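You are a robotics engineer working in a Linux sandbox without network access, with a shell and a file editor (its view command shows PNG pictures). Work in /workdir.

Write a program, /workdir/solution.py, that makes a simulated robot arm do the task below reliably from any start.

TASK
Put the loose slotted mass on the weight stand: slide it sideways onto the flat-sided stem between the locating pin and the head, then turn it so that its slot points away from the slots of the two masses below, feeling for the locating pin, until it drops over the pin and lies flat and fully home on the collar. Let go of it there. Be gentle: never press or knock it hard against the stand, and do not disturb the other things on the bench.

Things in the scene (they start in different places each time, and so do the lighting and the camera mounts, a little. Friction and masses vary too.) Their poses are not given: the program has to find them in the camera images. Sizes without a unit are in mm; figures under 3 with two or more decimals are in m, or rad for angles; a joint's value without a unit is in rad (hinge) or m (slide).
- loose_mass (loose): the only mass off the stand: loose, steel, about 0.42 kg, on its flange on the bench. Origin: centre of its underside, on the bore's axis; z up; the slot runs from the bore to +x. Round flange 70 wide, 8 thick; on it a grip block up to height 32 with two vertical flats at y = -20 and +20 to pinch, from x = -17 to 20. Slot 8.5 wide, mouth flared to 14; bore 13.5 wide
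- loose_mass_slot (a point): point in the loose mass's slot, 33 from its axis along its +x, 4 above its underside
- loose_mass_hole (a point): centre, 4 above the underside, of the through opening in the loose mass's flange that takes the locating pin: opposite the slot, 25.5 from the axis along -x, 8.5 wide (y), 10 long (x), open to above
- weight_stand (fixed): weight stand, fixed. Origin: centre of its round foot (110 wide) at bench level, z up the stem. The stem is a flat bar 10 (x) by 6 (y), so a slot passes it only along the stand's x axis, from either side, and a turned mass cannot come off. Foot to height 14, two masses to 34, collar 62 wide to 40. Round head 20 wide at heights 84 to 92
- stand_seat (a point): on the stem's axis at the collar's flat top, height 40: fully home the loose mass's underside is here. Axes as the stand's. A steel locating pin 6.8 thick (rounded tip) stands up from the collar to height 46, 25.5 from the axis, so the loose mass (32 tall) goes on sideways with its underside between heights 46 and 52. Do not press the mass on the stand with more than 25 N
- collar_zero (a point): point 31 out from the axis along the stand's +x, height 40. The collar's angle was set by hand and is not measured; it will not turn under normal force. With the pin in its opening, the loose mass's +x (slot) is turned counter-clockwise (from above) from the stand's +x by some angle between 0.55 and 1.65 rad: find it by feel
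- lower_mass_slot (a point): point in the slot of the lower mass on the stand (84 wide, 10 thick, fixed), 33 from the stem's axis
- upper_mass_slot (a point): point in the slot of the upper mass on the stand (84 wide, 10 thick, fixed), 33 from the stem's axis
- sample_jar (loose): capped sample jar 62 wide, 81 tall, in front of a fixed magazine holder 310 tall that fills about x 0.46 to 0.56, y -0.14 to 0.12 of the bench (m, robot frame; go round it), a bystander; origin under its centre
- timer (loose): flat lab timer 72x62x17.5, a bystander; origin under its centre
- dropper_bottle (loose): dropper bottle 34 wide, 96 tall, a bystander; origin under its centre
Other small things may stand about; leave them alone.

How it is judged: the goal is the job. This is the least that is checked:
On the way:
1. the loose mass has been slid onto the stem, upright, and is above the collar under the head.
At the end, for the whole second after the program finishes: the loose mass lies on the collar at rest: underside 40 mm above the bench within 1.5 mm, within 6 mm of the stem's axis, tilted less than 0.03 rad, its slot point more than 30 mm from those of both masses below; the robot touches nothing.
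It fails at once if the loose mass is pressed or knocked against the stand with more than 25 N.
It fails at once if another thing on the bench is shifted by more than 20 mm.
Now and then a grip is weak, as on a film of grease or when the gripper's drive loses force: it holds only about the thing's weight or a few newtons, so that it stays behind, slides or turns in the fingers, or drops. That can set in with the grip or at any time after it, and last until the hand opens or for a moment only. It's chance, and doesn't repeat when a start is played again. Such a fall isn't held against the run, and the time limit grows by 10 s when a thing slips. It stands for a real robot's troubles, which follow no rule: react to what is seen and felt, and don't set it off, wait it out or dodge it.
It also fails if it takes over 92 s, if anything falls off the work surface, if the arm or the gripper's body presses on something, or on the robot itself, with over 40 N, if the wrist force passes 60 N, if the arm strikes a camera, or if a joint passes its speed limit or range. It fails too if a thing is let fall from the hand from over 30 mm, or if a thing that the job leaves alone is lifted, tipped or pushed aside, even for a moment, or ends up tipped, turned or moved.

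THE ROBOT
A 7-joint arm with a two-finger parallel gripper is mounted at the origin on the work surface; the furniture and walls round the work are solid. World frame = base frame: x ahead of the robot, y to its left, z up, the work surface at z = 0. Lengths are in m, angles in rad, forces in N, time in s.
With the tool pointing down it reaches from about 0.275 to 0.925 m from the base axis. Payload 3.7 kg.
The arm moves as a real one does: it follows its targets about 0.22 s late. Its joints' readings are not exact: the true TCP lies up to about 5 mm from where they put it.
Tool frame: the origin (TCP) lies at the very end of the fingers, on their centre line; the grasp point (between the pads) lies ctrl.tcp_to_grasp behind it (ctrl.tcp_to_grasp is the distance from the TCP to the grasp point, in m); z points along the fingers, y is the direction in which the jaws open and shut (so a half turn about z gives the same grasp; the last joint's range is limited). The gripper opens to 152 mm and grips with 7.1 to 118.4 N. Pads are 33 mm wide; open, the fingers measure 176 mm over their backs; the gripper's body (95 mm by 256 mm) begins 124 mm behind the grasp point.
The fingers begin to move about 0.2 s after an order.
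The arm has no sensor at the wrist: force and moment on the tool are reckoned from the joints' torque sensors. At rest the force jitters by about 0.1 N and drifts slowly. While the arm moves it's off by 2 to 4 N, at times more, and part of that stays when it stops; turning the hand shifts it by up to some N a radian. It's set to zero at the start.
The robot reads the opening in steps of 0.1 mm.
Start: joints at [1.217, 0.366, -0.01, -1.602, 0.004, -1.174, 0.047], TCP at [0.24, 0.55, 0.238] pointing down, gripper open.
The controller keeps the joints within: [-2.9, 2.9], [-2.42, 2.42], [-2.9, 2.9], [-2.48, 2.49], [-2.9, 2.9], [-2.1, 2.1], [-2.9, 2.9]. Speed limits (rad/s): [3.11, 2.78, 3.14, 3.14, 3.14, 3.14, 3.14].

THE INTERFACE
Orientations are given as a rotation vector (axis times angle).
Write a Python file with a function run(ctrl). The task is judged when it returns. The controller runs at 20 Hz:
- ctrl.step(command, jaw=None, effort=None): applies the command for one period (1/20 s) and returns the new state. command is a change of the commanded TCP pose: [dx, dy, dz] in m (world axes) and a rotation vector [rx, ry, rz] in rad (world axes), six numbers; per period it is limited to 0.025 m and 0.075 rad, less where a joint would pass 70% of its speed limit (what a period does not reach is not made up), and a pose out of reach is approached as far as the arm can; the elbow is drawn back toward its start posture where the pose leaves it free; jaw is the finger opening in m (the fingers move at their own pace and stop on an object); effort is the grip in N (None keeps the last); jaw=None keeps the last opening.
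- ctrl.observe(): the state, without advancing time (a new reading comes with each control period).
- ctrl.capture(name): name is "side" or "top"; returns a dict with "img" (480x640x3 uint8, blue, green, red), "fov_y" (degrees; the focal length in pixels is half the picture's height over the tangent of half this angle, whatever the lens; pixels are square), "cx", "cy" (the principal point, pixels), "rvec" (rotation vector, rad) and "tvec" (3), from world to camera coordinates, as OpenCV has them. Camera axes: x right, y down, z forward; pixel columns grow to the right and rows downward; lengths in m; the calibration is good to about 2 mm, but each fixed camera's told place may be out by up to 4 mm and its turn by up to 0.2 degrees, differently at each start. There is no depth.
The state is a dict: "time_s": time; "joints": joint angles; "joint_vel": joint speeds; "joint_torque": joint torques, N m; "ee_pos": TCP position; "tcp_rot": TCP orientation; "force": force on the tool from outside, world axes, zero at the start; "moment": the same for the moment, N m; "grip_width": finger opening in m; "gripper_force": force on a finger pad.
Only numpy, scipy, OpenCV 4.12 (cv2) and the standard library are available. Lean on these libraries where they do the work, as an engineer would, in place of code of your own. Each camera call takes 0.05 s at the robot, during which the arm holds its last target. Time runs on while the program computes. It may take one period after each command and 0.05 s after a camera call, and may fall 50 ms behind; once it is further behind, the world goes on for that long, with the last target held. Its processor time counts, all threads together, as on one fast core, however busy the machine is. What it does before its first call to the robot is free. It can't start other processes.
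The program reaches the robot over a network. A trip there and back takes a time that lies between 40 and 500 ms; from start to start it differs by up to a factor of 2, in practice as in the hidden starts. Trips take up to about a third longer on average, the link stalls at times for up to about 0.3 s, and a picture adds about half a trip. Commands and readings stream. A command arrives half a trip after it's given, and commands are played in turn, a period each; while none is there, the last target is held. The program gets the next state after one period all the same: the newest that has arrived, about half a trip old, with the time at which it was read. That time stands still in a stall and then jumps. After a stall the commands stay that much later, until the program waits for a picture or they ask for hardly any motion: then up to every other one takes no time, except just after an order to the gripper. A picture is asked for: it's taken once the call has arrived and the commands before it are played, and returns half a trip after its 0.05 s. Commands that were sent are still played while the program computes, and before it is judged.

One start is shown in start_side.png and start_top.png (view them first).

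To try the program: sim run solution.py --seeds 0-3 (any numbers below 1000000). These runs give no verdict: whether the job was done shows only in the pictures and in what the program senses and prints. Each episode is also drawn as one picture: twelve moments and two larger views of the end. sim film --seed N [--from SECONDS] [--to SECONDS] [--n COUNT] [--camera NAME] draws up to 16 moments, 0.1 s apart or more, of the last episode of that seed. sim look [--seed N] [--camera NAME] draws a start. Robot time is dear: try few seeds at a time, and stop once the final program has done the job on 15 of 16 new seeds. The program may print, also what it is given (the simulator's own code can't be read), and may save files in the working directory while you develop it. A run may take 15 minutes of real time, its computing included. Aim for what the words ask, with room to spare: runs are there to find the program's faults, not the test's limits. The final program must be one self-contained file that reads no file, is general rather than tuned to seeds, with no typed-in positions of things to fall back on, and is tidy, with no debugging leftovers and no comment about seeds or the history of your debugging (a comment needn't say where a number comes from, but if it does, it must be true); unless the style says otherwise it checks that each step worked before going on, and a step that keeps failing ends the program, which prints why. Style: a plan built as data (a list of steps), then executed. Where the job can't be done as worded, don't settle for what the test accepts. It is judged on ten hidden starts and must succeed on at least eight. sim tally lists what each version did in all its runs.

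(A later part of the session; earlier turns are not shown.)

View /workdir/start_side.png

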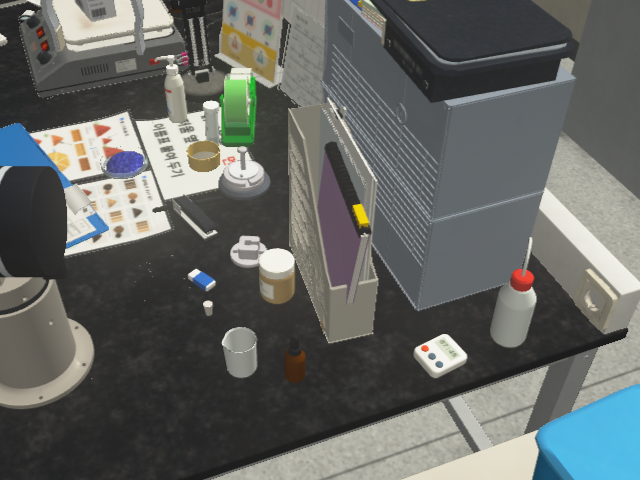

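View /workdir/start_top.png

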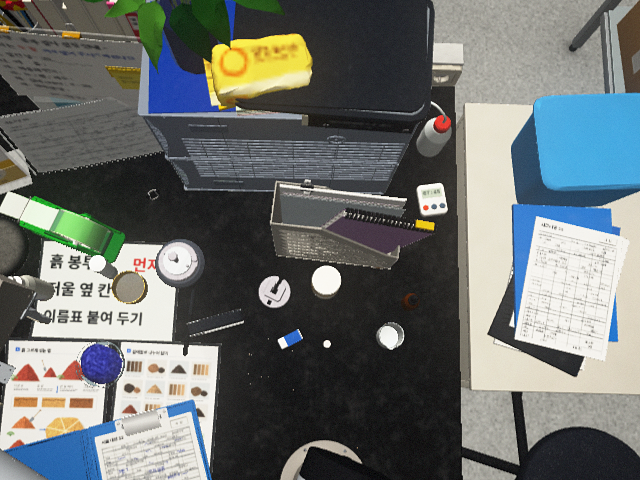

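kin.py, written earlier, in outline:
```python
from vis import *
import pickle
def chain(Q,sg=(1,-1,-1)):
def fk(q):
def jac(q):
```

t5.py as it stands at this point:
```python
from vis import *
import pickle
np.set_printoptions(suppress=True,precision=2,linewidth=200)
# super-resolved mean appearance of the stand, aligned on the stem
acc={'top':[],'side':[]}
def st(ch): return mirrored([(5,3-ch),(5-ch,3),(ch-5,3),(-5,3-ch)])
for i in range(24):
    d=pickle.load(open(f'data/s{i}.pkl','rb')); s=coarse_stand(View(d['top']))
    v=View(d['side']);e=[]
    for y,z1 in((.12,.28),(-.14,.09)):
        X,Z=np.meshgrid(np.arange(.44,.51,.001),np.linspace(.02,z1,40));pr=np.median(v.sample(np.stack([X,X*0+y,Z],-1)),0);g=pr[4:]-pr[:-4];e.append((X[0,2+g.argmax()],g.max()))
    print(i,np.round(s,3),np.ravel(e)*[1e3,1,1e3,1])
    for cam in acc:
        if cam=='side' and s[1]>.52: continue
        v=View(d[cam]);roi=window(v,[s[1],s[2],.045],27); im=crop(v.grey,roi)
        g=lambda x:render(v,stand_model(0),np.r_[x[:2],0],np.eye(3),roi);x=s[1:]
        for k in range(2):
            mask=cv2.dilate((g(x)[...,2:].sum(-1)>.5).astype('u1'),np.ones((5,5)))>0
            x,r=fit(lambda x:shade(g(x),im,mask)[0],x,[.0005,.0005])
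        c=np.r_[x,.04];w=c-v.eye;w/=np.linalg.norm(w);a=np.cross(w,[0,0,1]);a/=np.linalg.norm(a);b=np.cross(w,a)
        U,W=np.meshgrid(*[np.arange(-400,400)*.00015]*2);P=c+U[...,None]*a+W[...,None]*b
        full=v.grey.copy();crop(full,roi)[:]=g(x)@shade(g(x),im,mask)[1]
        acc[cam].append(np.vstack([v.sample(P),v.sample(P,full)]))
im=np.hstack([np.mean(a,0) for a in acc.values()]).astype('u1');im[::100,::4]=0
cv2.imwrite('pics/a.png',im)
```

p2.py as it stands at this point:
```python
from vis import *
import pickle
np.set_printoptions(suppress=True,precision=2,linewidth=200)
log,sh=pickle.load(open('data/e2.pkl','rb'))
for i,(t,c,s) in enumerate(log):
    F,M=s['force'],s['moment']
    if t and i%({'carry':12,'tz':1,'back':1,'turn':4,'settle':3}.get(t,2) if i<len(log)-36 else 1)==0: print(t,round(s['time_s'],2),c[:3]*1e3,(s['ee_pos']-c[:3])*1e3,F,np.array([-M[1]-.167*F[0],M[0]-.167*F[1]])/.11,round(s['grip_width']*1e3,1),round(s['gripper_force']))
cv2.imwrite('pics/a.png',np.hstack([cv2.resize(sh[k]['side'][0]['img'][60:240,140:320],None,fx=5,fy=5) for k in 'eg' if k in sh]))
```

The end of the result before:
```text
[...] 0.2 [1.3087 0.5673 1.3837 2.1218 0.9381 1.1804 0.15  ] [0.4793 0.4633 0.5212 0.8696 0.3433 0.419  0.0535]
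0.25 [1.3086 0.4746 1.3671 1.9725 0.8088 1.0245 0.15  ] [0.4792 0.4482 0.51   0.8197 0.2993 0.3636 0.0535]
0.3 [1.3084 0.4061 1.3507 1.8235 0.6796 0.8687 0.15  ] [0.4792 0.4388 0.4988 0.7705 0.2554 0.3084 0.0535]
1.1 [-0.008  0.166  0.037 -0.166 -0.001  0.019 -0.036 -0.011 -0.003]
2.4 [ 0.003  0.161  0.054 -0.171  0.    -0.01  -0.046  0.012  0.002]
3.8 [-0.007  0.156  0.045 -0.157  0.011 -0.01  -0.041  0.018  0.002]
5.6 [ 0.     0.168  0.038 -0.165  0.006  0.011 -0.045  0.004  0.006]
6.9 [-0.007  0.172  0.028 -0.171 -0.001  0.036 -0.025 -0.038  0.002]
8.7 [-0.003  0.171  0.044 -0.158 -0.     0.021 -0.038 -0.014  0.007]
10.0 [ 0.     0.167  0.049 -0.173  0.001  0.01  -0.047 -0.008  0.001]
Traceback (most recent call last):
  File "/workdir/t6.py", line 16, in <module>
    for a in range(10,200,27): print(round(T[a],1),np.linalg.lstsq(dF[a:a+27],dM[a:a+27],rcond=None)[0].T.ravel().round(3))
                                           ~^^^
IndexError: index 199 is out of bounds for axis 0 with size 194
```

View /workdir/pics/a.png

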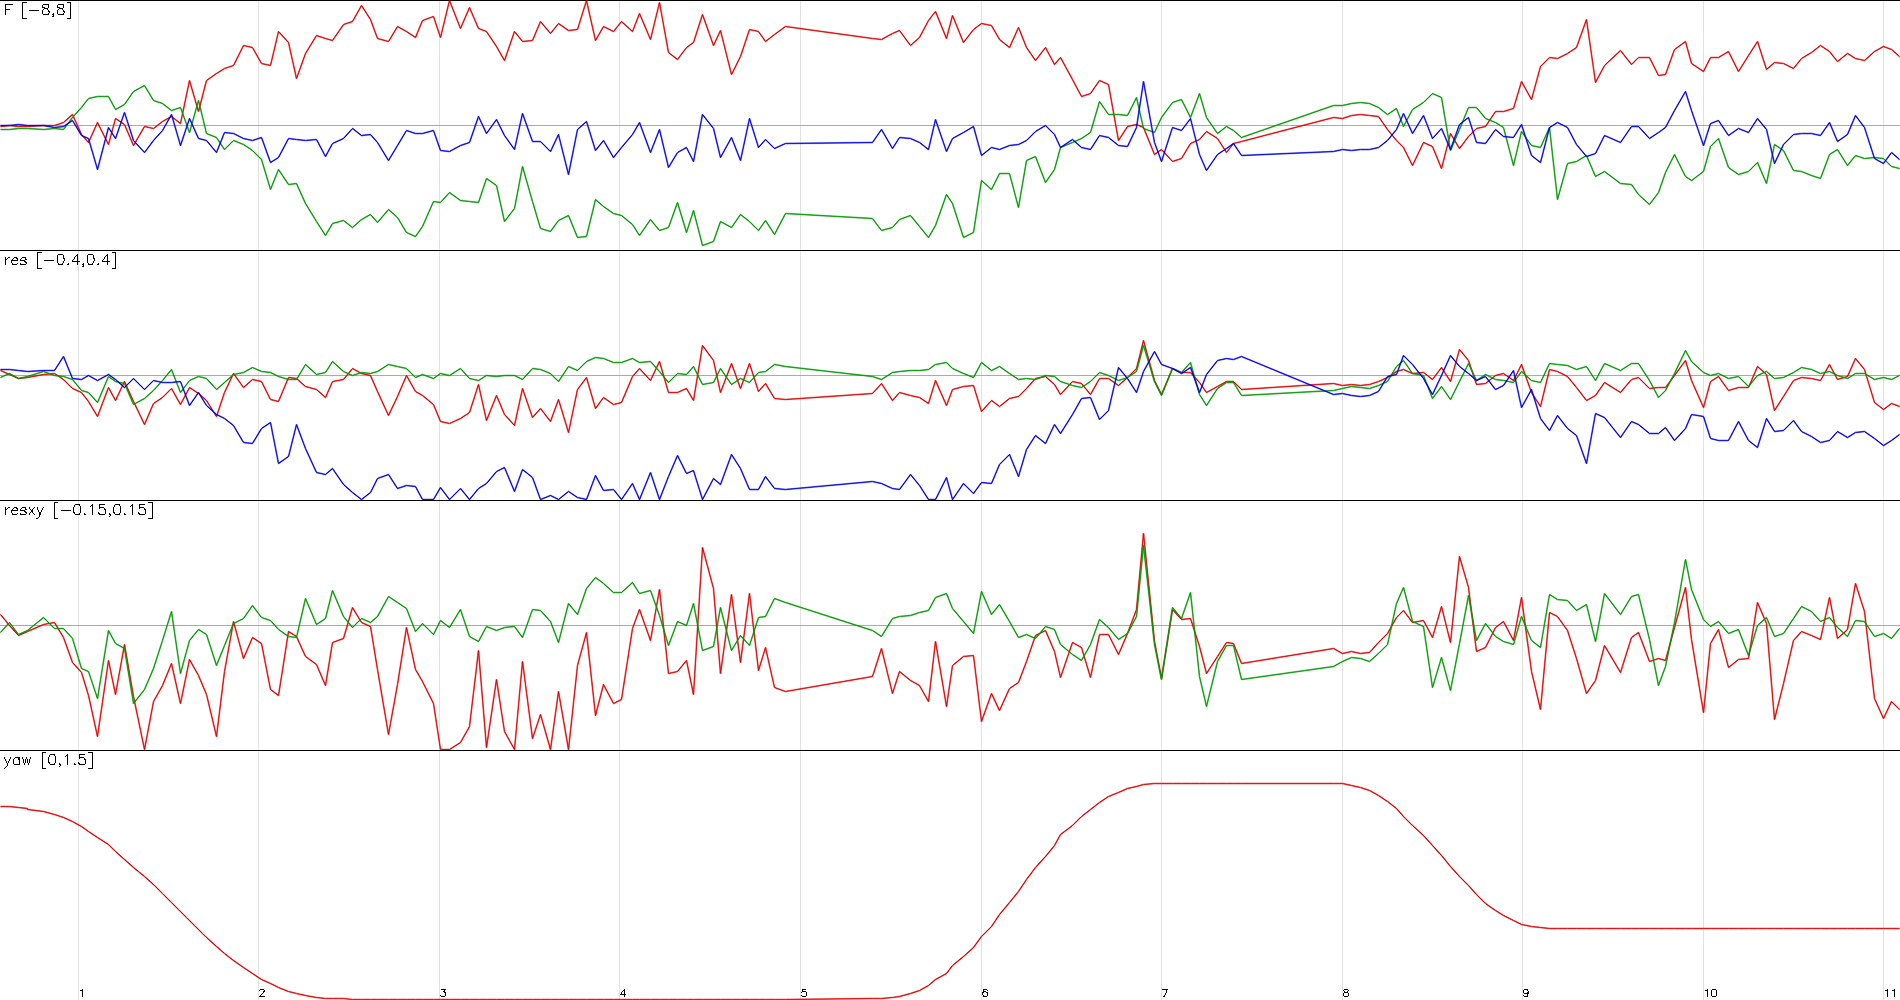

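```bash
cd /workdir; cat > solution.py <<'E'
"""Slide the loose slotted mass onto the weight stand and seat it over the locating pin.

Poses come from fitting drawn models of the parts to the pictures; the last millimetres
are found by feel.  The job is the list PLAN at the end of the file.
Units are m, rad, N and s, except in the drawn models, which are in mm.
"""
from collections import deque, namedtuple
from itertools import product

import cv2
import numpy as np
from scipy.interpolate import interp1d
from scipy.ndimage import gaussian_filter1d
from scipy.optimize import least_squares
from scipy.spatial.transform import Rotation

MM = 1e-3
DT = 0.05
UP = np.array([0.0, 0.0, 1.0])

# Heights of the mass's underside.
SEAT_Z, PIN_Z, HEAD_Z = 40 * MM, 46 * MM, 52 * MM   # on the collar, on the pin, against the head
SLIDE_Z = 49.5 * MM
ENTRY_Z = 55 * MM
CARRY_Z = 115 * MM
# Distances from the mass's axis to the stem's.
STANDOFF = 45 * MM                # flange clear of the stem
ENGAGED = 30.5 * MM               # stem in the flange's slot, block still clear of the head
PIN_RADIUS = 25.5 * MM
PIN_TURN = (0.55, 1.65)

HOLDER_X, HOLDER_Y = (0.46, 0.56), (-0.14, 0.12)
BODY_SIZE = (95 * MM, 256 * MM)
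BLOCK_WIDTH = 40 * MM
GRIP_Z = 15 * MM                  # fingertips above the mass's underside
LIGHT_GRIP = 8.0                  # the mass slides in the pads before it can be pressed hard
LIFT_GRIP, FIRM_GRIP = 14.0, 40.0


class StepFailed(Exception):
    """A step's check did not pass."""


def require(condition, why):
    if not condition:
        raise StepFailed(why)


def rot(yaw, pitch=0.0, roll=0.0):
    return Rotation.from_euler("ZYX", [yaw, pitch, roll]).as_matrix()


def heading(yaw):
    return np.array([np.cos(yaw), np.sin(yaw), 0.0])


def wrap(angle):
    return (angle + np.pi) % (2 * np.pi) - np.pi


def at_height(point, z):
    return np.array([point[0], point[1], z])


# ---------------------------------------------------------------- drawn models

# An upright prism; top and side number the shades of its faces (0 is the background).
Prism = namedtuple("Prism", "outline z0 z1 top side")


def arc(radius, angles):
    return radius * np.c_[np.cos(angles), np.sin(angles)]


def disc(radius):
    return arc(radius, np.linspace(0, 2 * np.pi, 36, endpoint=False))


def mirrored(*half):
    half = np.array(half, float)
    return np.vstack([half, half[::-1] * [1, -1]])


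BORE = [(-6.75, 6.75), (6.75, 6.75), (6.75, 4.25)]
FLANGE = [Prism(mirrored(*BORE, (30.5, 4.25), *arc(34.8, np.linspace(0.2, 3.06, 18))), 0, 7.5, 1, 2),
          Prism(mirrored((-20.5, 4.25), (-30.5, 4.25)), 8, 8, 3, 3)]
BLOCK = [Prism(mirrored(*BORE, (16.3, 4.25), (20, 7), (20, 15.5), (15.5, 20), (-13, 20), (-17, 16)),
               8, 31.8, 1, 2)]
FINGER = [Prism(mirrored((16.5, 4.5), (15, 6), (-15, 6), (-16.5, 4.5)), 0, 90, 4, 4)]
STEM = mirrored((4.9, 1.7), (3.7, 2.9), (-3.7, 2.9), (-4.9, 1.7))
STAND = [Prism(disc(54), 0, 8, 1, 1), Prism(disc(41.8), 14, 22.7, 2, 3), Prism(disc(41.8), 24.5, 33.2, 4, 3),
         Prism(disc(30.5), 34.5, 39.2, 5, 6), Prism(STEM, 40, 86, 7, 7), Prism(disc(9.6), 85.5, 90.3, 8, 9)]


# ---------------------------------------------------------------- vision

class View:
    """One camera's picture; `offset` corrects the camera's told place."""

    def __init__(self, shots, offset=(0.0, 0.0, 0.0)):
        shot = shots[0]
        colour = np.mean([s["img"] for s in shots], axis=0, dtype=np.float32)
        self.grey = cv2.cvtColor(colour, cv2.COLOR_BGR2GRAY)
        self.value = np.maximum.reduce(cv2.split(colour))
        focal = len(colour) / 2 / np.tan(np.radians(shot["fov_y"]) / 2)
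        intrinsics = np.array([[focal, 0, shot["cx"]], [0, focal, shot["cy"]], [0, 0, 1]])
        turn = Rotation.from_rotvec(shot["rvec"]).as_matrix()
        self.matrix = intrinsics @ turn
        self.eye = -turn.T @ shot["tvec"] + offset
        self.visible = np.ones(self.grey.shape, bool)

    def project(self, points):
        q = (np.asarray(points) - self.eye) @ self.matrix.T
        return q[..., :2] / q[..., 2:]

    def sample(self, points, image=None):
        uv = self.project(points).astype(np.float32)
        return cv2.remap(self.grey if image is None else image, uv[..., 0], uv[..., 1], cv2.INTER_LINEAR)


class Patch:
    """A square of a view round a world point, to be compared with drawn models."""

    def __init__(self, view, centre, radius, fine=8):
        self.view, self.fine, self.size = view, fine, 2 * radius + 1
        corner = np.rint(view.project(centre)).astype(int) - radius
        self.corner = np.clip(corner, 0, np.array(view.grey.shape[::-1]) - self.size)
        self.image = self.crop(view.grey)
        self.mask = self.crop(view.visible)
        self.backdrop = 1.0

    def crop(self, image):
        u, v = self.corner
        return image[v:v + self.size, u:u + self.size]

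    def draw(self, parts):
        """Each shade's share of each pixel; parts are (prisms, position, rotation), back to front."""
        labels = np.zeros((self.size * self.fine,) * 2, np.uint8)
        shades = 0
        for prisms, position, turn in parts:
            eye = (self.view.eye - position) @ turn / MM
            for outline, z0, z1, top, side in prisms:
                rims = np.array([np.c_[outline, np.full(len(outline), z)] for z in (z0, z1)])
                uv = self.view.project(rims * MM @ turn.T + position) - self.corner
                low, high = np.rint(((uv + 0.5) * self.fine - 0.5) * 16).astype(np.int32)
                edge, sight = np.roll(outline, -1, 0) - outline, eye[:2] - outline
                walls = np.stack([low, np.roll(low, -1, 0), np.roll(high, -1, 0), high], 1)
                for wall in walls[edge[:, 1] * sight[:, 0] > edge[:, 0] * sight[:, 1]]:
                    cv2.fillConvexPoly(labels, wall, side, cv2.LINE_8, 4)
                cv2.fillPoly(labels, [high], top, cv2.LINE_8, 4)
                shades = max(shades, top, side)
        cover = np.dstack([cv2.resize(cv2.compare(labels, k, cv2.CMP_EQ), (self.size,) * 2,
                                      interpolation=cv2.INTER_AREA) for k in range(shades + 1)])
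        return cv2.GaussianBlur(cover.astype(np.float32) / 255, (3, 3), 0.38)

    def focus(self, parts, first_shade=1):
        """Compare only the pixels on and next to the parts."""
        inside = (self.draw(parts)[..., first_shade:].sum(-1) > 0.5).astype(np.uint8)
        self.mask = (cv2.dilate(inside, np.ones((5, 5))) > 0) & self.crop(self.view.visible)

    def residual(self, parts):
        """Drawing minus picture, with the shades that suit the picture best."""
        cover = self.draw(parts)
        cover[..., 0] *= self.backdrop
        a, b = cover[self.mask].astype(float), self.image[self.mask]
        error = np.zeros(len(b))
        for _ in range(4):
            weighted = a.T / (1 + (error / 20) ** 2)
            error = a @ np.linalg.solve(weighted @ a + 1e-4 * np.eye(a.shape[1]), weighted @ b) - b
        return error

    def misfit(self, parts):
        """Mean residual as a share of the picture's contrast."""
        return np.abs(self.residual(parts)).mean() / self.image[self.mask].std()


def fit(patches, scene, guess, steps, first_shade=1):
    """The parameters for which scene(parameters) looks most like the patches."""
    x, steps = np.array(guess, float), np.array(steps)

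    def residual(d):
        return np.concatenate([patch.residual(scene(x + d * steps)) for patch in patches])

    def jacobian(d):
        return np.column_stack([(residual(d + e) - residual(d - e)) / 2 for e in np.eye(len(d))])

    for _ in range(2):
        for patch in patches:
            patch.focus(scene(x), first_shade)
        x = x + steps * least_squares(residual, np.zeros(len(x)), jacobian, loss="soft_l1", f_scale=15,
                                      x_scale=5, xtol=1e-2, ftol=1e-3, max_nfev=10).x
    return x


CELL = 2 * MM
BENCH = np.dstack(np.meshgrid(np.arange(0.2, 0.72, CELL), np.arange(-0.36, 0.52, CELL), 0.0, indexing="ij"))


def best_match(plan_view, template, mask=None):
    """Score and bench position of a template's best match in a view sampled on BENCH."""
    scores = cv2.matchTemplate(plan_view, template, cv2.TM_CCOEFF_NORMED, mask=mask)
    _, score, _, (j, i) = cv2.minMaxLoc(np.nan_to_num(scores, posinf=0))
    return score, BENCH[i + len(template) // 2, j + len(template) // 2]


def spot_mass(top):
    """Rough x, y and yaw of the mass: a bright disc with a dark slot and pin opening."""
    plan_view = top.sample(BENCH + 8 * MM * UP)
    u, v = np.mgrid[-20:21, -20:21] * CELL / MM
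    found = []
    for yaw in np.linspace(-np.pi, np.pi, 36, endpoint=False):
        x, y = u * np.cos(yaw) + v * np.sin(yaw), v * np.cos(yaw) - u * np.sin(yaw)
        steel = (np.hypot(x, y) < 35) & ~((abs(y) < 4.5) & ((x > -7) | (abs(x + 25.5) < 5)))
        score, place = best_match(plan_view, cv2.GaussianBlur(steel.astype(np.float32), (0, 0), 0.8))
        found.append((score, place[0], place[1], yaw))
    return np.array(max(found)[1:])


def spot_stand(top):
    """Rough position of the stand: the bright masses on their dark foot."""
    radius = np.hypot(*np.mgrid[-25:26, -25:26]) * CELL / MM
    score, place = best_match(top.sample(BENCH + 34 * MM * UP), np.float32(radius < 42), np.float32(radius < 49))
    require(score > 0.7, "the stand is not in the top picture")
    return place


def fit_mass(view, guess):
    """x, y and yaw of the mass lying flat on the bench, and the fit's misfit."""
    def scene(x):
        return [(FLANGE + BLOCK, at_height(x, 0), rot(x[2]))]

    patch = Patch(view, at_height(guess, 12 * MM), 30)
    pose = fit([patch], scene, guess, [0.5 * MM, 0.5 * MM, 0.02])
    return pose, patch.misfit(scene(pose))


def fit_stand(view, guess):
    """Position of the stand as this camera has it."""
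    def scene(x):
        return [(STAND, at_height(x, 0), np.eye(3))]

    patch = Patch(view, at_height(guess, 48 * MM), 30)
    patch.focus(scene(guess), 2)
    starts = [guess[:2] + np.array(d) * MM for d in product(range(-12, 13, 3), repeat=2)]
    start = min(starts, key=lambda x: patch.misfit(scene(x)))
    return at_height(fit([patch], scene, start, [0.4 * MM] * 2, 2), 0)


def find_holder_corner(side):
    """x of the holder's upright corner nearest the stand, which bounds what the side camera sees."""
    x, z = np.meshgrid(HOLDER_X[0] + np.arange(-20, 50) * MM, np.linspace(0.02, 0.28, 40))
    profile = np.median(side.sample(np.dstack([x, np.full_like(x, HOLDER_Y[1]), z])), axis=0)
    return x[0, 2 + np.argmax(profile[4:] - profile[:-4])]


def beside_holder(side, corner_x):
    """The side camera's pixels that the holder does not hide."""
    (u0, v0), (u1, v1) = side.project([[corner_x - 3 * MM, HOLDER_Y[1], z] for z in (0.0, 0.3)])
    v, u = np.indices(side.grey.shape)
    return u < u0 + (v - v0) * (u1 - u0) / (v1 - v0)


def find_pin(views, stand):
    """Direction of the pin from the stem: its shaded flank is a dark spot on the collar."""
    angles = np.arange(-np.pi, np.pi, 0.01)
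    ring = stand + np.c_[arc(PIN_RADIUS, angles), np.full(len(angles), SEAT_Z + 2 * MM)]
    darkness = np.zeros(len(angles))
    for view in views:
        sight = view.eye - stand
        facing = np.arctan2(sight[1], sight[0])
        flank = (ring + 2.5 * MM * heading(facing))[None]
        grey = view.sample(flank, cv2.GaussianBlur(view.grey, (0, 0), 0.6))[0]
        seen = (view.sample(flank, np.float32(view.visible))[0] > 0.99) & (abs(wrap(angles - facing)) < 2.0)
        if seen.any():
            darkness += seen * (np.median(grey[seen]) - grey)
    darkness = gaussian_filter1d(darkness, 6, mode="wrap")
    require(darkness.max() > 10, "the locating pin is not to be seen")
    return angles[np.argmax(darkness)]


def find_stem_yaw(top, stand, seated_yaw):
    """Direction of the stand's x axis, from the outline of the stem's foot."""
    patch = Patch(top, stand + 48 * MM * UP, 5, fine=16)
    yaws = seated_yaw - np.linspace(*PIN_TURN, 23)
    places = [stand + np.array([*d, 0]) * MM for d in product((-0.3, 0, 0.3), repeat=2)]
    cost = np.array([min(np.mean(patch.residual([(STAND[-2:], place, rot(yaw))]) ** 2) for place in places)
                     for yaw in yaws])
    return np.average(yaws, weights=(cost.min() / cost) ** 10)


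def free_bench(top, mass):
    """For each cell of BENCH, the distance to the nearest thing other than the mass."""
    value = cv2.GaussianBlur(top.sample(BENCH, top.value), (0, 0), 1.0)
    things = (value > 1.5 * np.percentile(value, 25) + 15).astype(np.uint8)
    things[np.linalg.norm(BENCH[..., :2] - mass[:2], axis=-1) < 42 * MM] = 0
    things = cv2.morphologyEx(things, cv2.MORPH_OPEN, np.ones((3, 3)))
    return cv2.distanceTransform(1 - things, cv2.DIST_L2, 5) * CELL


def fit_held_mass(side, backdrop, tcp, yaw):
    """The fingertips' position at their given height, the mass's origin in the hand, and its pitch."""
    turn = rot(yaw)

    def scene(x):
        tips = at_height(x, tcp[2])
        mass = tips + turn @ [x[2], 0, x[3]], rot(yaw, x[4])
        near = turn[:, 1] * 26 * MM * np.sign((side.eye - tips) @ turn[:, 1])
        return [(FLANGE, *mass), (FINGER, tips - near, turn), (BLOCK, *mass), (FINGER, tips + near, turn)]

    wide, patch = Patch(side, tcp, 32), Patch(side, tcp, 24)
    upright = np.median(Patch(side, tcp + 15 * MM * UP, 3).image)
    shades = np.float32([0, 1.8, 1, 1, 1]) * upright
    metres_per_pixel = np.linalg.inv((side.project(tcp + np.eye(3)[:2] * MM) - side.project(tcp)).T) * MM
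    starts = []
    for ahead, below, pitch in product(range(-8, 9, 4), (10, 15, 20, 26), (-0.25, 0, 0.25)):
        grip = ahead * MM, -below * MM, pitch
        cover = patch.draw(scene([*tcp[:2], *grip]))
        solid = np.float32(cover[..., 0] < 0.1)
        errors = cv2.matchTemplate(wide.image, cover @ shades, cv2.TM_SQDIFF, mask=solid)
        error, _, place, _ = cv2.minMaxLoc(errors / solid.sum())
        starts.append((error, *tcp[:2] + metres_per_pixel @ (wide.corner + place - patch.corner), *grip))
    start = min(starts)[1:]
    patch = Patch(side, at_height(start, tcp[2] - 5 * MM), 23)
    patch.backdrop = patch.crop(backdrop.grey)
    x = fit([patch], scene, start, [0.4 * MM] * 4 + [0.015])
    return at_height(x, tcp[2]), np.array([x[2], 0, x[3]]), x[4], patch.misfit(scene(x))
E
cat > t7.py <<'E'
from solution import *
import pickle,time
cv2.setNumThreads(1)
np.set_printoptions(suppress=True,precision=2,linewidth=200)
for i in range(24):
    d=pickle.load(open(f'data/s{i}.pkl','rb'));t=time.process_time();top,side=View(d['top']),View(d['side'])
    m=spot_mass(top);(mt,a),(ms,b)=fit_mass(top,m),fit_mass(side,m)
    c=find_holder_corner(side);side.visible=beside_holder(side,c)
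    st=fit_stand(top,spot_stand(top));ss=fit_stand(side,st);side.eye+=st-ss
    p=[find_pin(v,st) for v in([top],[top,side])]
    try:p.append(find_pin([side],st))
    except StepFailed: pass
    y=find_stem_yaw(top,st,wrap(p[1]+np.pi))
    print(i,st[:2]*1e3,(ss-st)[:2]*1e3,(ms-mt)[:2]*1e3,np.r_[a,b],round(c*1e3),np.array(p),'yaw',round(y,2),'turn',round(wrap(p[1]+np.pi-y),2),round(time.process_time()-t,2))
    if i==0: cv2.imwrite('pics/a.png',cv2.resize((free_bench(top,mt)*4000).clip(0,255).astype('u1')[::-1,::-1],None,fx=2,fy=2))
log,sh=pickle.load(open('data/e2.pkl','rb'))
for k,y in(('e',0),('g',1.2)):
    t=time.process_time();p=sh[k]['s']['ee_pos'];r=fit_held_mass(View(sh[k]['side']),View(sh['0']['side']),p,y);print((r[0]-p)*1e3,r[1]*1e3,r[2:],time.process_time()-t)
E
OMP_NUM_THREADS=1 python3 t7.py
```

View /workdir/pics/a.png

```text
0 [523.86 271.75] [-6.36  0.32] [-5.05  0.97] [0.1  0.08] 482 [-1.89 -1.92 -1.93] yaw -0.21 turn 1.43 1.6
1 [504.12 330.25] [ 4.34 -8.36] [ 4.35 -7.84] [0.1  0.09] 488 [-1.82 -1.82 -1.81] yaw 0.42 turn 0.9 1.57
2 [482.83 275.42] [-2.19  6.7 ] [-1.75  5.42] [0.1  0.09] 484 [-2.32 -2.33 -2.33] yaw -0.25 turn 1.06 1.54
3 [459.42 265.78] [ 1.2  -1.83] [0.67 1.12] [0.1  0.09] 488 [-1.94 -1.97 -1.98] yaw 0.23 turn 0.94 1.48
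4 [551.09 293.06] [ 0.63 -6.47] [ 1.27 -7.47] [0.1  0.09] 491 [-2.37 -2.37 -2.37] yaw -0.16 turn 0.93 1.61
5 [539.21 314.32] [-1.55  3.71] [-0.49  0.93] [0.1 0.1] 488 [-2.2  -2.19 -2.19] yaw -0.03 turn 0.98 1.54
6 [508.45 277.54] [6.72 6.04] [4.01 4.51] [0.09 0.08] 487 [-2.59 -2.6  -2.61] yaw -0.13 turn 0.67 1.71
7 [516.74 321.45] [-0.46  3.71] [-1.67  3.06] [0.1 0.1] 487 [-2.42 -2.44 -2.45] yaw -0.19 turn 0.89 1.59
8 [485.69 326.78] [1.45 0.32] [1.56 0.28] [0.1  0.14] 492 [-2.08 -2.08 -2.08] yaw 0.3 turn 0.76 1.57
9 [550.57 274.01] [-9.86  0.78] [-8.86  0.36] [0.11 0.09] 485 [-2.31 -2.31 -2.31] yaw 0.26 turn 0.57 1.57
10 [555.94 267.91] [-1.94  5.74] [-1.9   4.96] [0.09 0.11] 480 [-2.11 -2.11] yaw -0.08 turn 1.11 1.5
11 [458.75 289.  ] [6.52 6.95] [7.8  3.91] [0.09 0.09] 485 [-2.12 -2.13 -2.14] yaw -0.31 turn 1.32 1.58
12 [478.06 328.  ] [-3.36  0.65] [-0.85 -1.2 ] [0.1  0.09] 487 [-2.66 -2.64 -2.64] yaw -0.14 turn 0.64 1.56
13 [552.12 320.8 ] [-8.92 -2.2 ] [-8.72 -1.96] [0.09 0.21] 482 [-2.61 -2.61 -2.61] yaw -0.16 turn 0.69 1.73
14 [539.25 283.89] [-0.72 -7.98] [-0.42 -6.4 ] [0.1 0.1] 483 [-1.48 -1.48] yaw 0.33 turn 1.33 1.68
15 [527.11 317.4 ] [-1.27 -3.35] [-1.6 -1.6] [0.1 0.1] 483 [-2.25 -2.25 -2.26] yaw -0.37 turn 1.26 1.68
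16 [509.14 280.85] [5.8  2.97] [6.12 2.12] [0.1  0.14] 485 [-2.47 -2.46 -2.46] yaw -0.01 turn 0.69 1.64
17 [539.88 264.09] [-0.91 -7.25] [ 0.29 -6.1 ] [0.09 0.09] 481 [-2.54 -2.55 -2.55] yaw 0.02 turn 0.57 1.62
18 [494.67 310.97] [-2.09  3.8 ] [-2.47  1.55] [0.1  0.21] 482 [-1.79 -1.81 -1.82] yaw -0.12 turn 1.45 1.61
19 [497.41 328.83] [-1.5  -3.52] [-0.96 -4.99] [0.1  0.09] 485 [-2.41 -2.39 -2.38] yaw -0.24 turn 0.99 1.7
Traceback (most recent call last):
  File "/workdir/t7.py", line 10, in <module>
    p=[find_pin(v,st) for v in([top],[top,side])]
       ~~~~~~~~^^^^^^
  File "/workdir/solution.py", line 277, in find_pin
    require(darkness.max() > 10, "the locating pin is not to be seen")
    ~~~~~~~^^^^^^^^^^^^^^^^^^^^^^^^^^^^^^^^^^^^^^^^^^^^^^^^^^^^^^^^^^^
  File "/workdir/solution.py", line 46, in require
    raise StepFailed(why)
solution.StepFailed: the locating pin is not to be seen
```

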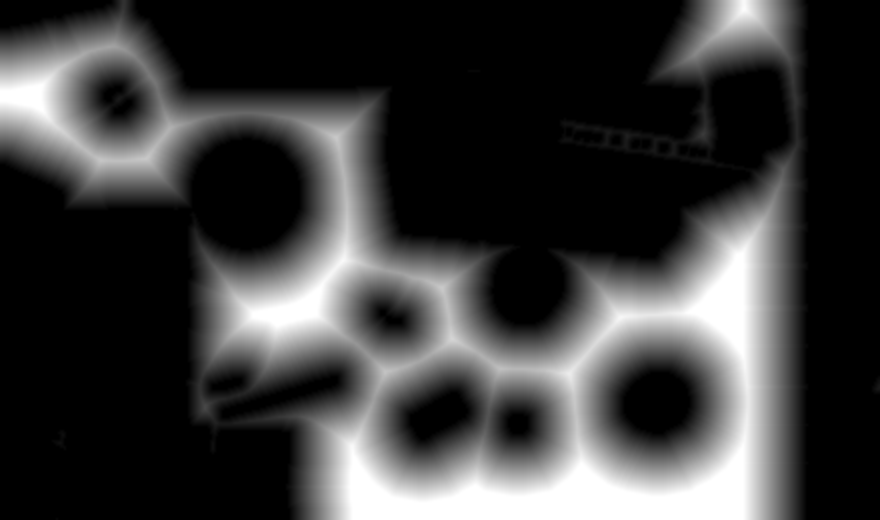

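```bash
cd /workdir; sed -i 's/darkness.max() > 10/darkness.max() > 5/; s/import gaussian_filter1d/import gaussian_filter1d, minimum_filter1d/' solution.py; cat >> solution.py <<'E'


# ---------------------------------------------------------------- motion

def ease(u):
    return u * u * (3 - 2 * u)


def route(clearance, start, end_y):
    """A way along y in front of the holder that keeps over bare bench as far as it can."""
    xs, ys = BENCH[:, 0, 0], BENCH[0, :, 1]
    first, last = np.searchsorted(ys, [start[1], end_y])
    if last - first < 10:
        return np.array([start[:2]])
    allowed = (xs > 0.3) & (xs < HOLDER_X[0] - BODY_SIZE[0] / 2 - 15 * MM)
    cost = np.exp(-clearance[:, first:last].T / 0.02) + 10.0 * ~allowed
    for j in range(len(cost) - 2, -1, -1):
        cost[j] += minimum_filter1d(cost[j + 1], 3)
    cells = [np.clip(np.searchsorted(xs, start[0]), 1, len(xs) - 2)]
    for row in cost[1:]:
        cells.append(max(1, cells[-1] - 1 + np.argmin(row[cells[-1] - 1:cells[-1] + 2])))
    return np.c_[gaussian_filter1d(xs[cells], 8, mode="nearest"), ys[first:last]][::5]


class Arm:
    """The hand, always pointing down: a pose is x, y, z and yaw."""

    def __init__(self, ctrl):
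        self.ctrl = ctrl
        self.state = ctrl.observe()
        self.fresh = True
        self.pose = np.r_[self.state["ee_pos"], self.yaw]
        self.home = self.pose.copy()
        self.readings = deque([self.state], maxlen=120)
        self.pivot = None
        self.zero = np.zeros(6)

    @property
    def yaw(self):
        x_axis = Rotation.from_rotvec(self.state["tcp_rot"]).as_matrix()[:, 0]
        return np.arctan2(x_axis[1], x_axis[0])

    def send(self, pose, **grip):
        change = pose - self.pose
        state = self.ctrl.step(np.r_[change[:3], 0, 0, change[3]], **grip)
        self.fresh = state["time_s"] > self.state["time_s"]
        self.pose, self.state = np.array(pose), state
        if self.fresh:
            self.readings.append(state)

    def wait(self, seconds, **grip):
        end = self.state["time_s"] + seconds
        self.send(self.pose, **grip)
        while self.state["time_s"] < end:
            self.send(self.pose)

    def move(self, *poses, speed=0.3, until=None):
        """Go smoothly through the poses; true if `until` stopped the move."""
        path = np.vstack([self.pose, *poses])
        along = np.r_[0, np.cumsum(np.linalg.norm(np.diff(path, axis=0) * [1, 1, 1, 0.32], axis=1) + 1e-9)]
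        count = int(max(along[-1] / speed, np.sqrt(6 * along[-1] / 0.8)) / DT) + 1
        points = interp1d(along / along[-1], path, axis=0)(ease(np.clip(np.arange(-2, count + 5) / count, 0, 1)))
        for point in gaussian_filter1d(points, 1.5, axis=0, mode="nearest", truncate=2.5):
            self.send(point)
            if until and until():
                return True
        return False

    def capture(self, camera, count=1):
        shots = [self.ctrl.capture(camera) for _ in range(count)]
        self.state = self.ctrl.observe()
        return shots

    def recent(self, count):
        """Hand rotations, forces and moments of the last readings."""
        readings = list(self.readings)[-count:]
        turn, force, moment = (np.array([r[key] for r in readings]) for key in ("tcp_rot", "force", "moment"))
        return Rotation.from_rotvec(turn), force, moment

    def calibrate(self):
        """After a free move: find the point of the hand about which the moment reading is quietest."""
        turn, force, moment = self.recent(len(self.readings))
        force, moment = turn.inv().apply(force), turn.inv().apply(moment)
        design = np.dstack([np.cross(axis, force) for axis in np.eye(3)]).reshape(-1, 3)
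        self.pivot = np.linalg.lstsq(design, moment.ravel(), rcond=None)[0]

    def wrench(self, count):
        turn, force, moment = self.recent(count)
        return np.c_[force, moment - np.cross(turn.apply(self.pivot), force)].mean(0)

    def tare(self, count):
        self.zero = self.wrench(count)

    def lift(self, count):
        """Upward force on the hand since the tare."""
        return self.wrench(count)[2] - self.zero[2]


class Held:
    """Fine moves of the mass in the hand, in scene coordinates, giving way to what it touches."""

    LAG = 6                       # periods by which the readings trail the commands
    TOUCH = 1.3                   # sideways force that counts as contact
    SUPPORT = 2.8                 # vertical force that counts as contact
    MOMENT_ARM = 0.255            # from the point the moment is read about, down to the mass

    def __init__(self, arm, weight):
        self.arm, self.weight = arm, weight
        self.offset = np.zeros(3)         # arm coordinates minus scene coordinates
        self.grip = np.zeros(3)           # the mass's origin from the fingertips, in the hand's yawed frame
        self.trim = np.zeros(3)           # makes up for what joint friction holds back
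        self.goal, self.yaw, self.trail = None, None, None
        self.zero_yaw = arm.yaw
        self.unloaded = 0

    @property
    def position(self):
        return self.arm.state["ee_pos"] - self.offset + rot(self.arm.yaw) @ self.grip

    def locate(self, tips, grip):
        """Take in where the fingertips are now and how the mass sits between them."""
        self.offset, self.grip = self.arm.state["ee_pos"] - tips, grip
        self.stay()
        self.trim = self.arm.pose[:3] - self.arm.state["ee_pos"]

    def stay(self):
        self.goal, self.yaw = self.position, self.arm.pose[3]
        self.trail = deque([self.goal] * self.LAG, maxlen=self.LAG)

    def tare(self, count):
        self.arm.tare(count)
        self.zero_yaw = self.arm.yaw

    def force(self):
        """Force of the stand on the mass.  Its sideways part comes from the moment, which is far less noisy."""
        arm = self.arm
        pivot, pivot_at_tare = (rot(yaw, 0, np.pi) @ arm.pivot for yaw in (arm.yaw, self.zero_yaw))
        lift = arm.lift(3)
        sure_lift = lift if abs(lift) > self.SUPPORT else 0.0
        moment = (arm.wrench(2) - arm.zero)[3:]
        moment += np.cross(pivot * sure_lift - (pivot - pivot_at_tare) * self.weight, UP)
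        return np.cross(UP, moment) / (self.MOMENT_ARM + pivot[2]) + lift * UP

    def step(self, goal, yaw, yielding):
        """One period toward the goal; `yielding` projects onto the directions in which to give way."""
        self.goal, self.yaw = goal, yaw
        self.trail.append(goal)
        error = self.trail[0] - self.position
        force = self.force()
        for part, least, give in ((at_height(force, 0), self.TOUCH, 0.5 * MM), (force * UP, self.SUPPORT, 0.5 * MM)):
            part = yielding @ part
            size = np.linalg.norm(part)
            if size > least:
                normal = part / size
                self.offset += normal * np.clip(0.6 * MM - error @ normal, 0, 2 * MM) * 2.5 * DT
                self.trim += normal * give * min(size - least, 12) * DT
                error -= normal * min(error @ normal, 0)
        self.trim += (1.8 * np.clip(error, -2.5 * MM, 2.5 * MM) - 0.5 * self.trim) * DT
        self.arm.send(np.r_[goal + self.offset + self.trim - rot(yaw) @ self.grip, yaw])
        while not self.arm.fresh:
            self.arm.send(self.arm.pose)
        self.unloaded = self.unloaded + 1 if force[2] > 0.55 * self.weight else 0
        require(self.unloaded < 1.5 / DT, "the hand no longer carries the mass")

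    def glide(self, goal, seconds, yielding, yaw=None, until=None, profile=ease):
        """Move the mass to the goal; true if `until` stopped it."""
        start, start_yaw = self.goal, self.yaw
        turn = 0.0 if yaw is None else yaw - start_yaw
        for u in profile(np.linspace(0, 1, int(seconds / DT) + 2)[1:]):
            self.step(start + u * (goal - start), start_yaw + u * turn, yielding)
            if until and until():
                return True
        return False

    def probe(self, goal, speed, yielding, until):
        """Move toward the goal at a steady speed; true if `until` stopped it."""
        return self.glide(goal, np.linalg.norm(goal - self.goal) / speed, yielding, until=until, profile=np.asarray)

    def settle(self, yielding, tolerance=0.7 * MM, seconds=1.5):
        self.glide(self.goal, seconds, yielding, until=lambda: abs(self.goal - self.position).max() < tolerance)


# ---------------------------------------------------------------- the job

RIGID, LEVEL, FREE = np.zeros((3, 3)), np.diag([1.0, 1.0, 0.0]), np.eye(3)


class Job:
    def __init__(self, ctrl):
        self.arm = Arm(ctrl)
        self.offsets = {}                 # corrections to the cameras' told places
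        self.backdrop = None              # the side view without the hand
        self.holder = self.clearance = None
        self.stand = self.stem_yaw = self.seated_yaw = None
        self.mass = None                  # x, y and yaw on the bench
        self.held = None

    # -- helpers

    def look(self, camera):
        return View(self.arm.capture(camera), self.offsets[camera])

    def look_past_holder(self):
        side = self.look("side")
        side.visible = self.backdrop.visible
        return side

    def on_axis(self, distance, z):
        """The point this far short of the stem, on the line along which the mass goes on."""
        return self.stand - distance * heading(self.stem_yaw) + z * UP

    def free_yaws(self):
        """The hand's yaws over the mass at which its body clears the holder."""
        size = tuple(np.array(BODY_SIZE) / MM + 8)
        centre = tuple(self.mass[:2] / MM)
        yaws = [yaw for yaw in np.linspace(-0.8, 0.8, 81)
                if cv2.intersectConvexConvex(cv2.boxPoints((centre, size, np.degrees(yaw))), self.holder)[0] <= 0]
        require(yaws, "the hand does not fit between the mass and the holder")
        return min(yaws), max(yaws)

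    def pinch(self, yaw):
        """Come down over the block and close on it; returns the width between the pads."""
        arm, (x, y, mass_yaw) = self.arm, self.mass
        across = BLOCK_WIDTH * abs(np.cos(mass_yaw - yaw)) + 30 * MM * abs(np.sin(mass_yaw - yaw))
        arm.send(arm.pose, jaw=max(across, BLOCK_WIDTH) + 24 * MM)
        arm.move([x, y, CARRY_Z + GRIP_Z, yaw])
        arm.move([x, y, GRIP_Z, yaw], speed=0.09)
        arm.wait(0.25)
        arm.tare(30)
        arm.wait(0.7, jaw=BLOCK_WIDTH / 2, effort=LIFT_GRIP)
        return arm.state["grip_width"]

    def measure_grip(self):
        side = self.look_past_holder()
        tcp = self.arm.state["ee_pos"] - self.held.offset
        tips, grip, pitch, misfit = fit_held_mass(side, self.backdrop, tcp, self.arm.yaw)
        require(misfit < 0.35, "the mass is not to be seen in the hand")
        require(abs(pitch) < 0.06 and abs(grip[0]) < 13 * MM and grip[2] > -23 * MM,
                "the mass has slipped in the fingers")
        return tips, grip, tips - side.eye

    # -- steps

    def survey(self):
        top, side = View(self.arm.capture("top", 3)), View(self.arm.capture("side"))
        corner = find_holder_corner(side)
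        side.visible = beside_holder(side, corner)
        from_top = fit_stand(top, spot_stand(top))
        from_side = fit_stand(side, from_top)
        require(np.linalg.norm(from_top - from_side) < 20 * MM, "the cameras disagree about the stand")
        self.stand = (from_top + from_side) / 2
        self.offsets = {"top": self.stand - from_top, "side": self.stand - from_side}
        top.eye += self.offsets["top"]
        side.eye += self.offsets["side"]
        self.backdrop = side
        self.seated_yaw = wrap(find_pin([top, side], self.stand) + np.pi)
        self.stem_yaw = find_stem_yaw(top, self.stand, self.seated_yaw)
        (x0, x1), (y0, y1) = HOLDER_X, HOLDER_Y
        corner += self.offsets["side"][0] - 4 * MM
        self.holder = np.float32([[x0, y0], [x1, y0], [x1, y1], [corner, y1]]) / MM

    def find_mass(self):
        top, side = self.look("top"), self.look("side")
        from_top, misfit = fit_mass(top, spot_mass(top))
        require(misfit < 0.25, "no mass lies flat on the bench")
        from_side, misfit = fit_mass(side, from_top)
        agreed = misfit < 0.25 and np.linalg.norm((from_side - from_top)[:2]) < 8 * MM
        self.mass = (from_top + from_side) / 2 if agreed else from_top
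        self.clearance = free_bench(top, self.mass)

    def reach(self):
        arm, (x, y, yaw) = self.arm, self.mass
        lane = min(x, HOLDER_X[0] - 0.1)
        past_holder = max(y, HOLDER_Y[1] + BODY_SIZE[1] / 2)
        arm.send(arm.pose, jaw=BLOCK_WIDTH + 24 * MM)
        arm.move([lane, past_holder, 0.2, 0], [lane, y, 0.16, 0],
                 [x, y, CARRY_Z + GRIP_Z, np.clip(yaw, *self.free_yaws())], speed=0.32)
        arm.calibrate()

    def square_up(self):
        """Turn the mass on the bench until the hand can face its flats without meeting the holder."""
        arm = self.arm
        for _ in range(4):
            x, y, yaw = self.mass
            low, high = self.free_yaws()
            if low <= yaw <= high:
                return
            start = np.clip(yaw, low, high)
            end = np.clip(2 * start - yaw + np.sign(start - yaw) * min(0.15, (high - low) / 2), low, high)
            width = self.pinch(start)
            arm.move([x, y, GRIP_Z, end], speed=0.17)
            arm.wait(0.2)
            arm.wait(0.4, jaw=width + 16 * MM)
            arm.move([x, y, CARRY_Z + GRIP_Z, end])
            arm.wait(0.2)
            side = self.look("side")
            self.mass, misfit = min((fit_mass(side, [x, y, wrap(yaw + share * (end - start))])
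                                     for share in (0.3, 1.0, 1.5)), key=lambda found: found[1])
            require(misfit < 0.3, "lost sight of the mass after turning it")
        raise StepFailed("the mass will not turn on the bench")

    def grasp(self):
        arm, (x, y, yaw) = self.arm, self.mass
        require(abs(self.pinch(yaw) - BLOCK_WIDTH) < 1.5 * MM, "the pads are not on the flats")
        arm.move([x, y, GRIP_Z + 10 * MM, yaw])
        arm.send(arm.pose, effort=FIRM_GRIP)
        arm.move([x, y, 0.08, yaw], [x, y, CARRY_Z + GRIP_Z, np.clip(0, *self.free_yaws())], speed=0.2)
        weight = -arm.lift(15)
        require(weight > 2.0, "the mass stayed behind")
        self.held = Held(arm, weight)

    def carry(self):
        arm = self.arm
        y = max(self.stand[1], HOLDER_Y[1] + BODY_SIZE[1] / 2 + 25 * MM)
        x = self.stand[0] - 62 * MM
        way = [[*point, CARRY_Z + GRIP_Z, 0] for point in route(self.clearance, arm.pose, y)]
        dropped = arm.move(*way, [x, y, CARRY_Z + GRIP_Z, self.stem_yaw], speed=0.2, until=lambda: arm.lift(10) > -1.2)
        require(not dropped, "the mass fell from the hand")
        self.held.weight = -arm.lift(40)
        arm.move([x, y, 80 * MM + GRIP_Z, self.stem_yaw])
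        arm.wait(0.4)

    def line_up(self):
        held = self.held
        tips, grip, sight = self.measure_grip()
        low = grip[2] + GRIP_Z
        if abs(low) < 5 * MM:             # no more than the arm's own error: the mass has not slid
            tips = tips - sight * low / sight[2]
        held.locate(tips, grip)
        held.tare(20)
        self.arm.send(self.arm.pose, effort=LIGHT_GRIP)
        held.glide(self.on_axis(STANDOFF, ENTRY_Z), 1.6, RIGID, yaw=self.stem_yaw)
        held.settle(RIGID, 1.2 * MM)
        held.tare(30)

    def slide(self, distance, z, speed):
        """Move along the slot, giving way across it; returns how far short the mass was stopped."""
        held, along = self.held, heading(self.stem_yaw)
        goal, across = self.on_axis(distance, z), FREE - np.outer(along, along)

        def blocked():
            return held.force() @ along < -5.0

        def there():
            return blocked() or (goal - held.position) @ along < 0.6 * MM

        if not held.probe(goal, speed, across, blocked):
            held.glide(goal, 1.5, across, until=there)
        return (goal - held.position) @ along

    def enter_mouth(self):
        estimate = self.stem_yaw
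        for turn in (0.0, 0.2, -0.2):
            self.stem_yaw = estimate + turn
            if turn:
                self.held.glide(self.on_axis(STANDOFF - 3 * MM, ENTRY_Z), 1.5, LEVEL, yaw=self.stem_yaw)
            if self.slide(ENGAGED, ENTRY_Z, 4 * MM) < 2 * MM:
                return
        self.stem_yaw = estimate
        raise StepFailed("the stem does not enter the slot")

    def centre_on_stem(self):
        """Touch the stem with both sides of the slot; with that known, the side picture gives the height."""
        held, left = self.held, heading(self.stem_yaw + np.pi / 2)
        middle, walls = held.goal, []
        for side in (left, -left):
            touched = held.probe(middle + 7 * MM * side, 2.5 * MM, RIGID, lambda: held.force() @ side < -1.5)
            require(touched, "the stem is not in the slot")
            walls.append((held.position - middle) @ left)
            held.glide(middle + walls[-1] * left - 0.8 * MM * side, 0.1, RIGID)
        held.glide(middle + np.mean(walls) * left, 0.4, RIGID)
        held.settle(RIGID, 0.8 * MM, 1.0)
        tips, grip, sight = self.measure_grip()
        aside = (held.position - middle) @ left - np.mean(walls)
        held.locate(tips + sight * (aside - (tips - self.stand) @ left) / (sight @ left), grip)

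    def slide_on(self):
        held = self.held
        held.glide(self.on_axis(ENGAGED, SLIDE_Z), 1.2, FREE)
        held.settle(FREE, 1 * MM)
        require(self.slide(0, SLIDE_Z, 6 * MM) < 2 * MM, "the mass does not slide onto the stem")

    def turn(self):
        held = self.held
        held.glide(self.on_axis(0, SLIDE_Z), 2 + abs(self.seated_yaw - held.yaw) / 0.25, FREE, yaw=self.seated_yaw)
        held.glide(held.goal, 0.5, FREE)
        held.settle(FREE)

    def seat(self):
        held = self.held
        self.arm.zero[2] += self.arm.lift(30)
        held.probe(self.on_axis(0, SEAT_Z - 4 * MM), 3 * MM, LEVEL, lambda: self.arm.lift(1) > held.SUPPORT)
        require(held.position[2] < (SEAT_Z + PIN_Z) / 2, "the mass rests on the pin")

    def release(self):
        arm = self.arm
        arm.send(np.r_[arm.pose[:2], arm.state["ee_pos"][2] + 0.5 * MM, arm.pose[3]], jaw=BLOCK_WIDTH + 20 * MM)
        arm.wait(0.6)
        require(arm.state["grip_width"] > BLOCK_WIDTH + 10 * MM, "the hand did not open")
        arm.move(arm.pose + [0, 0.004, 0.1, 0], speed=0.08)
        arm.wait(0.3)

    def verify(self):
        self.look_past_holder()


PLAN = [Job.survey, Job.find_mass, Job.reach, Job.square_up, Job.grasp, Job.carry, Job.line_up, Job.enter_mouth,
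        Job.centre_on_stem, Job.slide_on, Job.turn, Job.seat, Job.release, Job.verify]


def run(ctrl):
    cv2.setNumThreads(1)
    job = Job(ctrl)
    for step in PLAN:
        try:
            step(job)
        except StepFailed as why:
            print("failed", why)
            return
E
cat > tail.py <<'E'

import pickle as _pk, sys as _sys
np.set_printoptions(suppress=True,precision=2,linewidth=200)
_run=run; _L=[];_S=[];_J=[]
_ji=Job.__init__
def _init(s,c): _ji(s,c); _J.append(s)
Job.__init__=_init
def _tag():
    f=_sys._getframe(); n='?'
    while f:
        if f.f_code.co_qualname.startswith('Job.'): n=f.f_code.co_name
        f=f.f_back
    return n
_send=Arm.send
def _s(s,pose,**k):
    _send(s,pose,**k); j=_J[-1]; h=j.held; t=_tag()
    on=h is not None and h.goal is not None
    _L.append(dict(tag=t,pose=s.pose,s=s.state,k=k,goal=h.goal if on else None,pos=h.position if on else None,off=h.offset.copy() if on else None,trim=h.trim.copy() if on else None,f=h.force() if on else None))
Arm.send=_s
_cap=Arm.capture
def _c(s,c,n=1):
    r=_cap(s,c,n); _S.append((_tag(),c,r,s.state)); return r
Arm.capture=_c
_fh=fit_held_mass
def fit_held_mass(side,b,tcp,yaw):
    r=_fh(side,b,tcp,yaw); print('  held: tips-tcp',(r[0]-tcp)*1e3,'grip',r[1]*1e3,'pitch %.3f misfit %.2f'%r[2:]); return r
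_loc=Held.locate
def _l(s,*a):
    o=s.offset.copy(); _loc(s,*a); print('  offset',s.offset*1e3,'change',(s.offset-o)*1e3)
Held.locate=_l
def run(ctrl):
    _L.clear();_S.clear()
    try: _run(ctrl)
    finally:
        j=_J[-1]; name='data/r_%06d.pkl'%(int(abs(_S[0][2][0]['tvec'][0])*1e8)%1000000)
        print(name,'stand',j.stand[:2]*1e3,'yaw %.2f seat %.2f'%(j.stem_yaw,j.seated_yaw),'pivot',None if j.arm.pivot is None else j.arm.pivot*1e3,'w',j.held and round(j.held.weight,1))
        import itertools
        o=''
        for t,g in itertools.groupby(_L,lambda l:l['tag']):
            g=list(g); o+='%s %.1f'%(t,g[-1]['s']['time_s']); F=[l['f'] for l in g if l['f'] is not None]
            if F and g[-1]['pos'] is not None and t not in('line_up','grasp','carry','reach'):
                F=np.array(F); o+=' Fxy %.1f Fz %.1f..%.1f end %s doff %s\n'%(np.hypot(F[:,0],F[:,1]).max(),F[:,2].min(),F[:,2].max(),(g[-1]['pos']-j.stand)*1e3,(g[-1]['off']-[l['off'] for l in g if l['f'] is not None][0])*1e3)
            else:o+='; '
        print(o.strip())
        _pk.dump((_L,_S,dict(stand=j.stand,yaw=j.stem_yaw,seat=j.seated_yaw,offsets=j.offsets,pivot=j.arm.pivot)),open(name,'wb'))
E
cat > go.sh <<'E'
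#!/bin/bash
cat solution.py tail.py $2 > dev.py; sim run dev.py --seeds $1 > out.txt
awk '/^seed [0-9]+:/{s=$2;sub(":","",s)} /data\/r_/{print "mv "$1" data/run"s".pkl"}' out.txt | sh
grep -v -e printed: -e drawn out.txt | sed 's/peaks (.*limit)//'
E
chmod +x go.sh
cat > pl.py <<'E'
from kin import plot
from solution import *
import pickle,sys,itertools
L,S,I=pickle.load(open(f'data/run{sys.argv[1]}.pkl','rb'))
L=[l for l in L if l['goal'] is not None];R=rot(I['yaw'])
g=lambda k:np.array([l[k] for l in L]);T=np.array([l['s']['time_s'] for l in L])
P=(g('pos')-I['stand'])@R*1e3;G=(g('goal')-I['stand'])@R*1e3
plot([('F (slot frame xyz=rgb)',(g('f')@R).T,-15,15),('raw F',(np.array([l['s']['force']-L[0]['s']['force'] for l in L])@R).T,-15,15),('pos-goal',(P-G).T,-4,4),('trim',(g('trim')@R).T*1e3,-6,6),('offset',((g('off')-g('off')[0])@R).T*1e3,-5,5),('d, z',[-P[:,0],P[:,2]*0+46,P[:,2]],-5,60),('grip F, yaw*10',[[l['s']['gripper_force'] for l in L]*np.ones(len(L)),g('pose')[:,3]*10],-5,25)],T,'pics/a.png',H=200)
E
OMP_NUM_THREADS=1 python3 t7.py | tail -6; ./go.sh 0-2
```

```text
20 [479.43 282.3 ] [1.04 0.41] [ 1.98 -0.4 ] [0.09 0.13] 486 [-2.26 -2.03 -2.03] yaw -0.08 turn 1.19 1.47
21 [540.67 303.25] [-7.84 -7.8 ] [-6.62 -6.15] [0.1  0.09] 488 [-1.72 -1.73 -1.74] yaw -0.16 turn 1.57 1.63
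22 [489.31 262.72] [2.34 7.3 ] [2.02 6.41] [0.1  0.16] 490 [-1.82 -1.85 -1.86] yaw 0.14 turn 1.15 1.57
23 [528. 298.] [-7.7  2.8] [-4.08  2.34] [0.09 0.09] 479 [-2.71 -2.72 -2.73] yaw -0.26 turn 0.68 1.5
[-0.1   4.08  0.  ] [ -7.96   0.   -16.32] (np.float64(0.015146888014636315), np.float64(0.07553865833134524)) 0.2764946859999995
[0.76 6.7  0.  ] [  5.04   0.   -26.41] (np.float64(-0.009117757465387687), np.float64(0.150901487674377)) 0.2784055770000009
seed 0: ran (18.42 s, 1.9 s of it while the program computed)
  : {'wrist_N': 21.9, 'joint_speed': 0.42}
      held: tips-tcp [ 6.88 12.88  0.  ] grip [ -4.53   0.   -24.83] pitch -0.031 misfit 0.09
    failed the mass has slipped in the fingers
    data/r_217716.pkl stand [520.68 271.91] yaw -0.21 seat 1.22 pivot [ 13.46 -46.89 165.42] w 4.4
    reach 6.6; grasp 11.9; carry 16.5;
seed 1: ran (37.3 s, 2.41 s of it while the program computed)
  : {'wrist_N': 24.76, 'joint_speed': 0.4}
      held: tips-tcp [3.77 7.37 0.  ] grip [ -4.84   0.   -17.23] pitch 0.009 misfit 0.21
      offset [-2.93 -4.4  -2.23] change [-2.93 -4.4  -2.23]
    failed the hand no longer carries the mass
    data/r_985894.pkl stand [506.28 326.08] yaw 0.42 seat 1.32 pivot [54.09 17.03 30.43] w 3.5
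    reach 6.4; square_up 12.9; grasp 19.3; carry 24.4; line_up 28.0; enter_mouth 31.9 Fxy 0.3 Fz -1.6..1.4 end [-28.08 -12.7   55.13] doff [0. 0. 0.]
    centre_on_stem 35.9 Fxy 10.9 Fz -0.2..6.9 end [-27.11 -13.46  55.13] doff [0. 0. 0.]
seed 2: ran (55.18 s, 2.9 s of it while the program computed)
  : {'wrist_N': 23.02, 'joint_speed': 0.23}
      held: tips-tcp [5.75 9.85 0.  ] grip [ -6.72   0.   -16.21] pitch -0.005 misfit 0.10
      offset [-5.33 -8.27 -1.21] change [-5.33 -8.27 -1.21]
      held: tips-tcp [ 0.62 -0.25  0.  ] grip [ -6.1    0.   -17.04] pitch -0.036 misfit 0.11
      offset [-6.08 -8.48 -0.85] change [-0.75 -0.21  0.36]
    data/r_235512.pkl stand [481.73 278.81] yaw -0.25 seat 0.82 pivot [  4.62  58.75 -11.38] w 3.8
    reach 5.3; square_up 12.0; grasp 18.6; carry 21.6; line_up 23.9; enter_mouth 27.7 Fxy 1.8 Fz -2.5..0.9 end [-29.33   8.64  55.09] doff [0. 0. 0.]
    centre_on_stem 30.6 Fxy 9.2 Fz -1.9..2.5 end [-27.84   7.69  56.67] doff [0. 0. 0.]
    slide_on 39.6 Fxy 6.4 Fz -2.8..1.2 end [-0.38  0.2  49.66] doff [-0.08 -0.1  -0.08]
    turn 47.6 Fxy 10.4 Fz -4.3..1.3 end [ 0.59 -0.16 48.93] doff [ 0.    0.   -0.26]
    seat 51.0 Fxy 4.1 Fz -1.7..2.8 end [ 1.98  1.34 40.99] doff [0. 0. 0.]
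    release 53.6 Fxy 4.9 Fz 0.6..14.5 end [ -2.28   2.53 141.62] doff [0. 0. 0.]
3 run
```

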